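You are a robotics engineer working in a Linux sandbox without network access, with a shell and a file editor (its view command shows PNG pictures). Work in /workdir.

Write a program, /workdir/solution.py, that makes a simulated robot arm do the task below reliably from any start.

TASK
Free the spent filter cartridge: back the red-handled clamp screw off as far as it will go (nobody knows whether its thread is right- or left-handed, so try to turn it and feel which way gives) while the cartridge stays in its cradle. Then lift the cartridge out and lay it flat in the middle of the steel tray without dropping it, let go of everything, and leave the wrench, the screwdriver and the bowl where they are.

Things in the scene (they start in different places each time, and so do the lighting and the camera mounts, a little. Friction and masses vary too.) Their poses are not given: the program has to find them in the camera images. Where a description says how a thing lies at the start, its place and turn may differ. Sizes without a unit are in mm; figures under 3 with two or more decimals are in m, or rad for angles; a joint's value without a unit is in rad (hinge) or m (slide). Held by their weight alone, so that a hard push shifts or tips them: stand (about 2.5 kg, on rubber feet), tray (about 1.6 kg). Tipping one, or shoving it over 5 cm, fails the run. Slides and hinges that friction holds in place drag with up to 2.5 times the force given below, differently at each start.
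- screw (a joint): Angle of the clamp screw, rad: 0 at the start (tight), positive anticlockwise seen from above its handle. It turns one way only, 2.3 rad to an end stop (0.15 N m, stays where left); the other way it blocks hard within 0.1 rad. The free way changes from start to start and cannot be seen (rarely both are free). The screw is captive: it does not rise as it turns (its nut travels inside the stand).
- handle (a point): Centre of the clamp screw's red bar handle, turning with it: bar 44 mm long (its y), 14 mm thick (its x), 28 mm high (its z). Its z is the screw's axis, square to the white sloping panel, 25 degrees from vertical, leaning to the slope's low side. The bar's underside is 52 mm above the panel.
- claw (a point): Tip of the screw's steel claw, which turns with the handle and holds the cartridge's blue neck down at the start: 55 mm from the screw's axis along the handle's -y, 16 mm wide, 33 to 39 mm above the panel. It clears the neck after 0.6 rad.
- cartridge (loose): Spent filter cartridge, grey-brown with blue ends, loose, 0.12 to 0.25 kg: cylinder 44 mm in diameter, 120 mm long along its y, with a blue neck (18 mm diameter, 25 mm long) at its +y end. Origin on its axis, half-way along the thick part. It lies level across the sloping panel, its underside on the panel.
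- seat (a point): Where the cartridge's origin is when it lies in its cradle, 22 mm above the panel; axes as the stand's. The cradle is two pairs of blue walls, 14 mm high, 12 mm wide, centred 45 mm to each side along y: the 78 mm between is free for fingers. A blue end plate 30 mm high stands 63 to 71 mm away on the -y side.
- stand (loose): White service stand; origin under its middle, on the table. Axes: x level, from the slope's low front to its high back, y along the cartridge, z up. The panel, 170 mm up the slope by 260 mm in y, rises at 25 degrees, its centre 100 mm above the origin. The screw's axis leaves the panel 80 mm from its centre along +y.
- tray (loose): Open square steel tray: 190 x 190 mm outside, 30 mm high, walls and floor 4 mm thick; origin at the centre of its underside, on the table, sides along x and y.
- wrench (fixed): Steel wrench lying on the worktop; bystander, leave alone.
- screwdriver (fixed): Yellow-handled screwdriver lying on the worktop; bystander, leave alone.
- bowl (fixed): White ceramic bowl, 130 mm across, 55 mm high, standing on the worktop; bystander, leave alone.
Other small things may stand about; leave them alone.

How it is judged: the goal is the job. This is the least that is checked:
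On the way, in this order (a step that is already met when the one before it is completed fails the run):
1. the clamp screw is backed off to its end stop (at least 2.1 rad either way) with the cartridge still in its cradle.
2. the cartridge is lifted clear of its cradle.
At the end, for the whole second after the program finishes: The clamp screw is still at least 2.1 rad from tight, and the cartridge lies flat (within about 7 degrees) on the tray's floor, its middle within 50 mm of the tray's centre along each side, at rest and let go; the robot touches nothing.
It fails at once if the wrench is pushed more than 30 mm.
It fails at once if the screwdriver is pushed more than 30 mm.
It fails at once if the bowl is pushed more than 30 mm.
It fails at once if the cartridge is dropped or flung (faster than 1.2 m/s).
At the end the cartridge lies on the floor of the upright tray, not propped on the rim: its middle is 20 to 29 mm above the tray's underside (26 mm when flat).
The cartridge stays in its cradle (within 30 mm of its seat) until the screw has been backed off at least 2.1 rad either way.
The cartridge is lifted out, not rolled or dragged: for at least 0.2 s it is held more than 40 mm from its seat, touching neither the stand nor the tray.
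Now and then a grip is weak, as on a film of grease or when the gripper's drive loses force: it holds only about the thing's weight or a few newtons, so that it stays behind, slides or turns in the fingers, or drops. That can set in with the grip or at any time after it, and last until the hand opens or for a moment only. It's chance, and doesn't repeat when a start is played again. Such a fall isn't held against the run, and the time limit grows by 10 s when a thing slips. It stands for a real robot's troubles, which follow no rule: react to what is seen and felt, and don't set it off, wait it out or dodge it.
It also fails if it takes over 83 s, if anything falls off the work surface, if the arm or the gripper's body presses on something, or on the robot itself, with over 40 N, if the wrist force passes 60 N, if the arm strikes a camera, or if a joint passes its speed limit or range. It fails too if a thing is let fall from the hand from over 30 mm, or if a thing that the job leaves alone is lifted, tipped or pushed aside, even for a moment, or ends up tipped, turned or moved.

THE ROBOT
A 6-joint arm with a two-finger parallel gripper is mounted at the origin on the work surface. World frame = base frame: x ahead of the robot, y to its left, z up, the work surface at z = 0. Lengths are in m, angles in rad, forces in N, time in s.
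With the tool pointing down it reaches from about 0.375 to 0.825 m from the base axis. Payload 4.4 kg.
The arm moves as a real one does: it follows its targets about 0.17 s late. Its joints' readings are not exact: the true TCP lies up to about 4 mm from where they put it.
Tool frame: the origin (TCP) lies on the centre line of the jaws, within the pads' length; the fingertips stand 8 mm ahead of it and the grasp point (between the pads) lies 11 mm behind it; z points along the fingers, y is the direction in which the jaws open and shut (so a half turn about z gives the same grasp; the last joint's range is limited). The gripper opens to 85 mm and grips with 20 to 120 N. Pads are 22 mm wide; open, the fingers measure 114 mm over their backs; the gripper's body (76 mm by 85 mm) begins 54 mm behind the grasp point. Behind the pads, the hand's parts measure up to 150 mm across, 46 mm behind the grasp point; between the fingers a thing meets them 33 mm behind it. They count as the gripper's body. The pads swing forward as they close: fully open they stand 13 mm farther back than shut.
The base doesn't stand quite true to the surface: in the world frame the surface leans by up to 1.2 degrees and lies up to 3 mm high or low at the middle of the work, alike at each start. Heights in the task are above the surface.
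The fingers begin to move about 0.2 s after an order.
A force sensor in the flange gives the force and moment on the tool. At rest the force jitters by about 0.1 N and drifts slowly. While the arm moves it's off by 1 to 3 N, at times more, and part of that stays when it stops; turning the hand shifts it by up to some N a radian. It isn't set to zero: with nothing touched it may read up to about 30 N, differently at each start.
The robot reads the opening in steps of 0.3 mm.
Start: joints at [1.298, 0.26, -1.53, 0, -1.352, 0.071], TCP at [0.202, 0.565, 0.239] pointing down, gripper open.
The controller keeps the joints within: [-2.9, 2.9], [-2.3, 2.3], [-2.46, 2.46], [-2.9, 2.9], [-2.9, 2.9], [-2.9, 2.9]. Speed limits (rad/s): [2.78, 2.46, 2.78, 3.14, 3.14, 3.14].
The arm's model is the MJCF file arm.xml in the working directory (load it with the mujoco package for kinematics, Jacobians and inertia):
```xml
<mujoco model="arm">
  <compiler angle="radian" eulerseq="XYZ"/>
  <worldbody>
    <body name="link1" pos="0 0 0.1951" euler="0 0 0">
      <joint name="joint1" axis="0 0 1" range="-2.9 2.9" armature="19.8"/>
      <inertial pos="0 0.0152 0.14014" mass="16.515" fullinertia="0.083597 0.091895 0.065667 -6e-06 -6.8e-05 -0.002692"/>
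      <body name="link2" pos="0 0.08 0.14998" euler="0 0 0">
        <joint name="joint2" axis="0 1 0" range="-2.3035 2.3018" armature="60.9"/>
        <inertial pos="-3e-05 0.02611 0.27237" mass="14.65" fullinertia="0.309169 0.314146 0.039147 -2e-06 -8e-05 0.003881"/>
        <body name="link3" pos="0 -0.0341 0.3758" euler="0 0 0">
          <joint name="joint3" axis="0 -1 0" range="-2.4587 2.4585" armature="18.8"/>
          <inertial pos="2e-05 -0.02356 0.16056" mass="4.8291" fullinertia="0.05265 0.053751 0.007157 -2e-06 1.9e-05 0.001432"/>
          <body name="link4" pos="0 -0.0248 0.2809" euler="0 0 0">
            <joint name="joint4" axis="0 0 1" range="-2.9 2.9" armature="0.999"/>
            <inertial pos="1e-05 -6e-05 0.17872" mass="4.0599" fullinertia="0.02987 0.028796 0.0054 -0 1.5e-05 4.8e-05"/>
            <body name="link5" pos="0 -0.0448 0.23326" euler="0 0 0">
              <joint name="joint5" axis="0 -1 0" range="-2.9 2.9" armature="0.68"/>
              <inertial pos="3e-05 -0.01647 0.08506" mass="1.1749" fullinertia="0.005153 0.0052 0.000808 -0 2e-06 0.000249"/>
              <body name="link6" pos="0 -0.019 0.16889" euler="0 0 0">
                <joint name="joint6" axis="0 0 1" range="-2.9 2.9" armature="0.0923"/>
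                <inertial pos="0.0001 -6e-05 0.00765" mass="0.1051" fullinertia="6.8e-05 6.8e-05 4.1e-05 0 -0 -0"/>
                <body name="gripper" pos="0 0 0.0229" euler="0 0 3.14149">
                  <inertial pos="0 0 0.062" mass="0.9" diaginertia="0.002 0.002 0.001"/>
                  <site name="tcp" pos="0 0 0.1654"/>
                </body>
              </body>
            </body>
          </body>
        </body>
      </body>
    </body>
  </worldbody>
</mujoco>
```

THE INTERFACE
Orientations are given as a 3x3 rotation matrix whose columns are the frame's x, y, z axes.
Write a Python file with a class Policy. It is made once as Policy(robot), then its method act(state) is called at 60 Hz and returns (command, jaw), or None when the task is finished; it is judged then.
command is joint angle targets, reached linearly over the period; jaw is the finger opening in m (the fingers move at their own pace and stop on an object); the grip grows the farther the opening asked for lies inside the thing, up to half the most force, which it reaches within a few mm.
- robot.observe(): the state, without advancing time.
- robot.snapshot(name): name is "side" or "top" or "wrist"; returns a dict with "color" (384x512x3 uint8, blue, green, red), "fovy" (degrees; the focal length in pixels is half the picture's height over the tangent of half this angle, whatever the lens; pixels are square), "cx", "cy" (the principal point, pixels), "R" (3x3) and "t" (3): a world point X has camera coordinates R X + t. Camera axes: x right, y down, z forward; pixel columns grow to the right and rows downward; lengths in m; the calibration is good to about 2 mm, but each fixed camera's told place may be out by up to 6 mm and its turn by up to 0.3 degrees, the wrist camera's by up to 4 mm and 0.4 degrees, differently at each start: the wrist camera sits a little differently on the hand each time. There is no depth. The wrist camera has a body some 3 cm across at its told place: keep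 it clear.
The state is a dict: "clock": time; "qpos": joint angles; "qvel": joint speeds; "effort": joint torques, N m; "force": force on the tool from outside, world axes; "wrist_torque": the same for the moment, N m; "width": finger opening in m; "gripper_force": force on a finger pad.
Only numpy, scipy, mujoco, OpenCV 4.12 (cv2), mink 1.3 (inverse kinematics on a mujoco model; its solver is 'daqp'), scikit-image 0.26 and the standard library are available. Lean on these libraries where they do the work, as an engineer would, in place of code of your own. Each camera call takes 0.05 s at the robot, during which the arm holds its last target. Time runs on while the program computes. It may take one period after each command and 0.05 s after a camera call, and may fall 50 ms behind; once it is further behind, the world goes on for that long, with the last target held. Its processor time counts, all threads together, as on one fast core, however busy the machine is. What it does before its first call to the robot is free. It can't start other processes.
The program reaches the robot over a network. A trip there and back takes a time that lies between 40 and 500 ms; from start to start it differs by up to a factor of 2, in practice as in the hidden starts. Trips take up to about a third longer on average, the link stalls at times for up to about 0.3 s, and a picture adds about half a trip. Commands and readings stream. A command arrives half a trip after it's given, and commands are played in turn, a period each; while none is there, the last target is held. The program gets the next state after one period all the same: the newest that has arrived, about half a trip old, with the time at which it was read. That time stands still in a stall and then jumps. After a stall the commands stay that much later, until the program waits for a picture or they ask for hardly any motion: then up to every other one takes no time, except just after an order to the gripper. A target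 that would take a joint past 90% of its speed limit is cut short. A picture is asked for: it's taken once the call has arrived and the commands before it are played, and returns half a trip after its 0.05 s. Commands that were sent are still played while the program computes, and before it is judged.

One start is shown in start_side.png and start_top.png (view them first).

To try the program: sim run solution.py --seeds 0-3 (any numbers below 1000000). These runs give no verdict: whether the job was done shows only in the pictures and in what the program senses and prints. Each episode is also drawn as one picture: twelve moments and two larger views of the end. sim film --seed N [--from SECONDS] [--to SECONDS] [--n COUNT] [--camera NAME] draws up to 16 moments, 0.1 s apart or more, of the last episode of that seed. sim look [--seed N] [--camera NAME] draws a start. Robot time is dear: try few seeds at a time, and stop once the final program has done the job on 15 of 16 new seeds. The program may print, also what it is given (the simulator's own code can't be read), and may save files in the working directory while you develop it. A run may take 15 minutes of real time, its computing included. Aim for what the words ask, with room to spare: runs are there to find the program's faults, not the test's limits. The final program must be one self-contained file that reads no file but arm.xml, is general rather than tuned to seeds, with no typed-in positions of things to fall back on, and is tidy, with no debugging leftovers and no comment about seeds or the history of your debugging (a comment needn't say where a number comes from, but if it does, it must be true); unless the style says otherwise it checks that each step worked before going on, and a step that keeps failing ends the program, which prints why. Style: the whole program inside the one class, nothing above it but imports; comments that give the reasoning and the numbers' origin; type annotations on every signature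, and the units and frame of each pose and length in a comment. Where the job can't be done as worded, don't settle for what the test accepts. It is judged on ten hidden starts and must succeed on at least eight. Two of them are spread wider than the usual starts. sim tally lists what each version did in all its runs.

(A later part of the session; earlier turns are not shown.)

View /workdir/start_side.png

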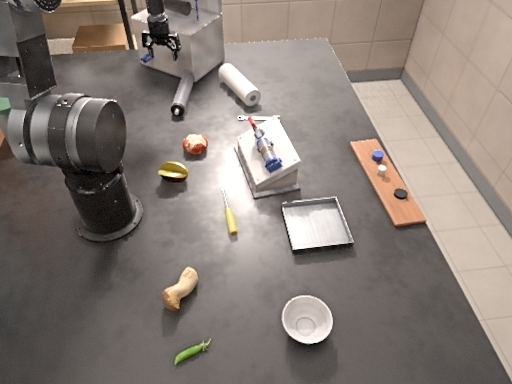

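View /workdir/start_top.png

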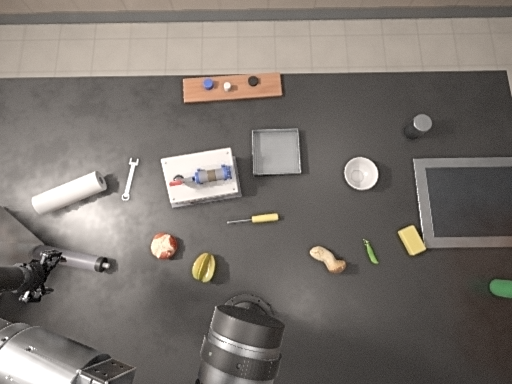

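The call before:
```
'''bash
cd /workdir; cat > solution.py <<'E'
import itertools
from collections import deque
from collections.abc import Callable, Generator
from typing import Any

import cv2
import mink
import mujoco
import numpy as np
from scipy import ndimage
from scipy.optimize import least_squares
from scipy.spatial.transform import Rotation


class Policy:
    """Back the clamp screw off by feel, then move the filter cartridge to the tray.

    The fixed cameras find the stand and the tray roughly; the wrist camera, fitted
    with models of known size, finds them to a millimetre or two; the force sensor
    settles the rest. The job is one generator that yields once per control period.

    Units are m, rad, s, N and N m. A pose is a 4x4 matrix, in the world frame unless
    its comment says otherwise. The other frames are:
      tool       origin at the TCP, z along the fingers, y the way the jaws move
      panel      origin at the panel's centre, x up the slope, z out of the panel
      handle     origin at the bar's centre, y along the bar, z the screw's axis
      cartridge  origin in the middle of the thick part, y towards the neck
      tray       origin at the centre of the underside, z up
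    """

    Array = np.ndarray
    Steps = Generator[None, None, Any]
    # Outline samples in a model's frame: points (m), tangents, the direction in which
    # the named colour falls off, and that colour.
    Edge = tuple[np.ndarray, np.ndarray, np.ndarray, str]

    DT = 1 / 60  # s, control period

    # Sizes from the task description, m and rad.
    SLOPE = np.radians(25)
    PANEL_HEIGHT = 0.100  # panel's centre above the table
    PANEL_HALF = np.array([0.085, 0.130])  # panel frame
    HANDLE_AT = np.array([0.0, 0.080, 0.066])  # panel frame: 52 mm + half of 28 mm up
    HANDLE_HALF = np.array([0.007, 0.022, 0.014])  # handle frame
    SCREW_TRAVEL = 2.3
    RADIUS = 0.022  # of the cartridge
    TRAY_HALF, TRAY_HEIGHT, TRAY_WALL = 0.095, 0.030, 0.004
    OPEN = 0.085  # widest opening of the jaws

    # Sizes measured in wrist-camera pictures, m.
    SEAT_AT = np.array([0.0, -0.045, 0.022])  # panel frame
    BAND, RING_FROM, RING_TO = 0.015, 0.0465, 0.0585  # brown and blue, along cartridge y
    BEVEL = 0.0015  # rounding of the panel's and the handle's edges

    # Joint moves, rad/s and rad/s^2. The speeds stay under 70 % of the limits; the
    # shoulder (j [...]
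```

```text
top [0.509 0.086 0.1  ] 1.0 [ 0.698 -0.172  0.   ] 1.4000000000000001 0.7151998878481608 0.8939869403839111 0.8384144306182861
side [0.51  0.095 0.1  ] 0.8966967463493347 [ 0.702 -0.168  0.   ] 1.4000000000000001 0.8288702051521601 0.012254476547241211 0.10125160217285156
0.5792349726775956
0.9340659340659341 [480.826 159.561 161.548] [[ -7.295 -17.084 999.827]
 [503.957  80.474   0.522]] [-0.362  1.448  0.658 -3.988  3.206  0.954] 0.0900275707244873
0 [ -5.845 -46.023  20.364   0.      1.     -0.011] [-11.817 -53.163  12.713  -0.021   0.978  -0.209] [-5.897 81.795 62.518  0.099  0.995  0.001] 0.93 0.028 0.198
1 [ -0.272 -46.943  20.366  -0.015   1.     -0.004] [ -0.07  -59.231  13.907   0.059   0.887  -0.457] [ 1.105 79.379 61.591  0.011  1.    -0.   ] 1.00 0.042 0.023
2 [ -0.916 -46.162  21.873  -0.003   1.      0.023] None [ 0.52  77.105 62.021 -0.033  0.999 -0.   ] 0.95 0.026 0.010
3 [ -3.14  -46.851  21.609  -0.001   1.     -0.005] [ -3.347 -57.034  22.056   0.354   0.721  -0.595] [-3.899 79.976 59.506 -0.005  1.     0.   ] 1.00 0.033 0.017
4 [ -2.651 -45.494  21.875   0.007   1.     -0.015] [ -2.319 -43.368  14.664  -0.117   0.992   0.054] [-0.44  81.915 63.659 -0.044  0.999 -0.   ] 0.85 0.030 0.022
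5 [ -2.106 -44.377  20.247   0.      1.     -0.014] [ -2.001 -42.883  14.503   0.257  -0.959  -0.12 ] [-0.363 83.136 62.795 -0.036  0.999  0.   ] 0.90 0.037 0.024
[  6.639 -33.631  36.791   0.072  -0.883  -0.463]
[[ 0.     1.     0.     0.   ]
 [ 1.    -0.     0.    -0.045]
 [ 0.     0.    -1.     0.013]
 [ 0.     0.     0.     1.   ]] 0.07314419746398926
top [0.6   0.064 0.1  ] 1.0 [ 0.558 -0.252  0.   ] 0.09999999999999999 0.7188398578791934 0.12501287460327148 0.7951643466949463
side [0.604 0.063 0.1  ] 0.9655233025550842 [ 0.55 -0.26  0.  ] 0.09999999999999999 0.8563210765068682 0.015056610107421875 0.1508162021636963
0.4725274725274725
0.8516483516483516 [592.39  145.038 164.004] [[ -5.754 -10.206 999.931]
 [596.632  62.016   3.354]] [ 0.596  1.742  1.149 -1.55  -1.437 -0.614] 0.1261591911315918
0 [ -3.664 -45.222  19.865   0.007   1.      0.006] [ -9.155 -52.026  14.514  -0.021   0.978  -0.209] [-4.741 81.707 61.396  0.022  1.     0.001] 1.00 0.031 0.018
1 [ -1.8   -45.741  21.713  -0.001   1.      0.012] [ -0.483 -60.501  10.551   0.059   0.887  -0.457] [ 1.519 79.47  61.543  0.01   1.    -0.   ] 0.98 0.032 0.024
2 [ -2.676 -44.06   23.208   0.026   0.999   0.035] None [ 1.094 77.814 62.914 -0.042  0.999 -0.   ] 0.93 0.028 0.009
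3 [ -1.625 -46.103  21.715   0.002   1.      0.012] [ -3.708 -58.366  18.666   0.354   0.721  -0.595] [-1.818 79.278 60.804 -0.01   1.    -0.001] 1.00 0.021 0.017
4 [ -1.956 -45.998  20.929   0.003   1.     -0.003] [ -1.896 -45.841  11.029  -0.595  -0.802   0.058] [ 0.218 81.167 63.615 -0.047  0.999 -0.   ] 0.80 0.027 0.019
5 [ -1.413 -44.872  19.193   0.      1.     -0.002] [ -2.377 -43.112  11.22    0.257  -0.959  -0.12 ] [-0.065 82.783 63.56  -0.031  1.     0.   ] 0.95 0.020 0.017
[ -1.476 -36.894  10.718   0.079  -0.996  -0.037]
[[ 0.     1.     0.     0.   ]
 [ 1.    -0.    -0.    -0.045]
 [ 0.     0.    -1.     0.013]
 [ 0.     0.     0.     1.   ]] 0.07879781723022461
top [ 0.623 -0.098  0.1  ] 1.0 [0.654 0.256 0.   ] 1.55 0.7925697935936155 0.2967236042022705 0.6329476833343506
side [ 0.622 -0.101  0.1  ] 1.0 [0.658 0.256 0.   ] 1.5 0.6860354124428615 0.009207963943481445 0.13858413696289062
0.2786885245901639
0.9470899470899471 [559.916 -50.308 159.92 ] [[  -9.541  -15.585  999.833]
 [ 625.188 -103.622   -0.131]] [-2.649  1.37   0.523 -2.657 -2.194  0.885] 0.09670424461364746
0 [ -4.356 -45.685  21.294   0.006   1.      0.012] [ -8.173 -49.836  11.297  -0.11    0.98   -0.168] [-4.674 81.971 63.281 -0.068  0.998 -0.   ] 1.00 0.028 0.017
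1 [ -1.927 -44.877  23.655   0.001   1.      0.014] [  0.64  -59.578  13.781   0.059   0.887  -0.457] [-0.016 79.802 62.95   0.01   1.     0.   ] 1.00 0.030 0.017
2 [ -1.555 -45.92   21.887   0.001   1.      0.023] None [ 0.008 78.209 63.585 -0.011  1.    -0.   ] 0.98 0.069 0.003
3 [ -1.767 -45.253  24.192   0.003   1.      0.015] [ -0.829 -60.999  14.509  -0.315  -0.754   0.577] [-2.55  79.642 61.945 -0.001  1.     0.   ] 1.00 0.020 0.012
4 [ -1.603 -45.991  21.301  -0.002   1.      0.009] [  2.623 -44.08   12.665  -0.206   0.974   0.096] [-0.455 81.618 62.362 -0.04   0.999 -0.   ] 0.88 0.021 0.010
5 [ -1.815 -45.175  21.052   0.      1.     -0.004] [  6.448 -42.553  10.792  -0.184  -0.974  -0.134] [-0.329 82.872 63.19  -0.04   0.999  0.   ] 0.93 0.020 0.013
[  0.963 -42.98   13.461   0.162  -0.976   0.144]
[[-0.     1.     0.     0.   ]
 [ 1.    -0.    -0.    -0.045]
 [ 0.     0.    -1.     0.013]
 [ 0.     0.     0.     1.   ]] 0.06557059288024902
```

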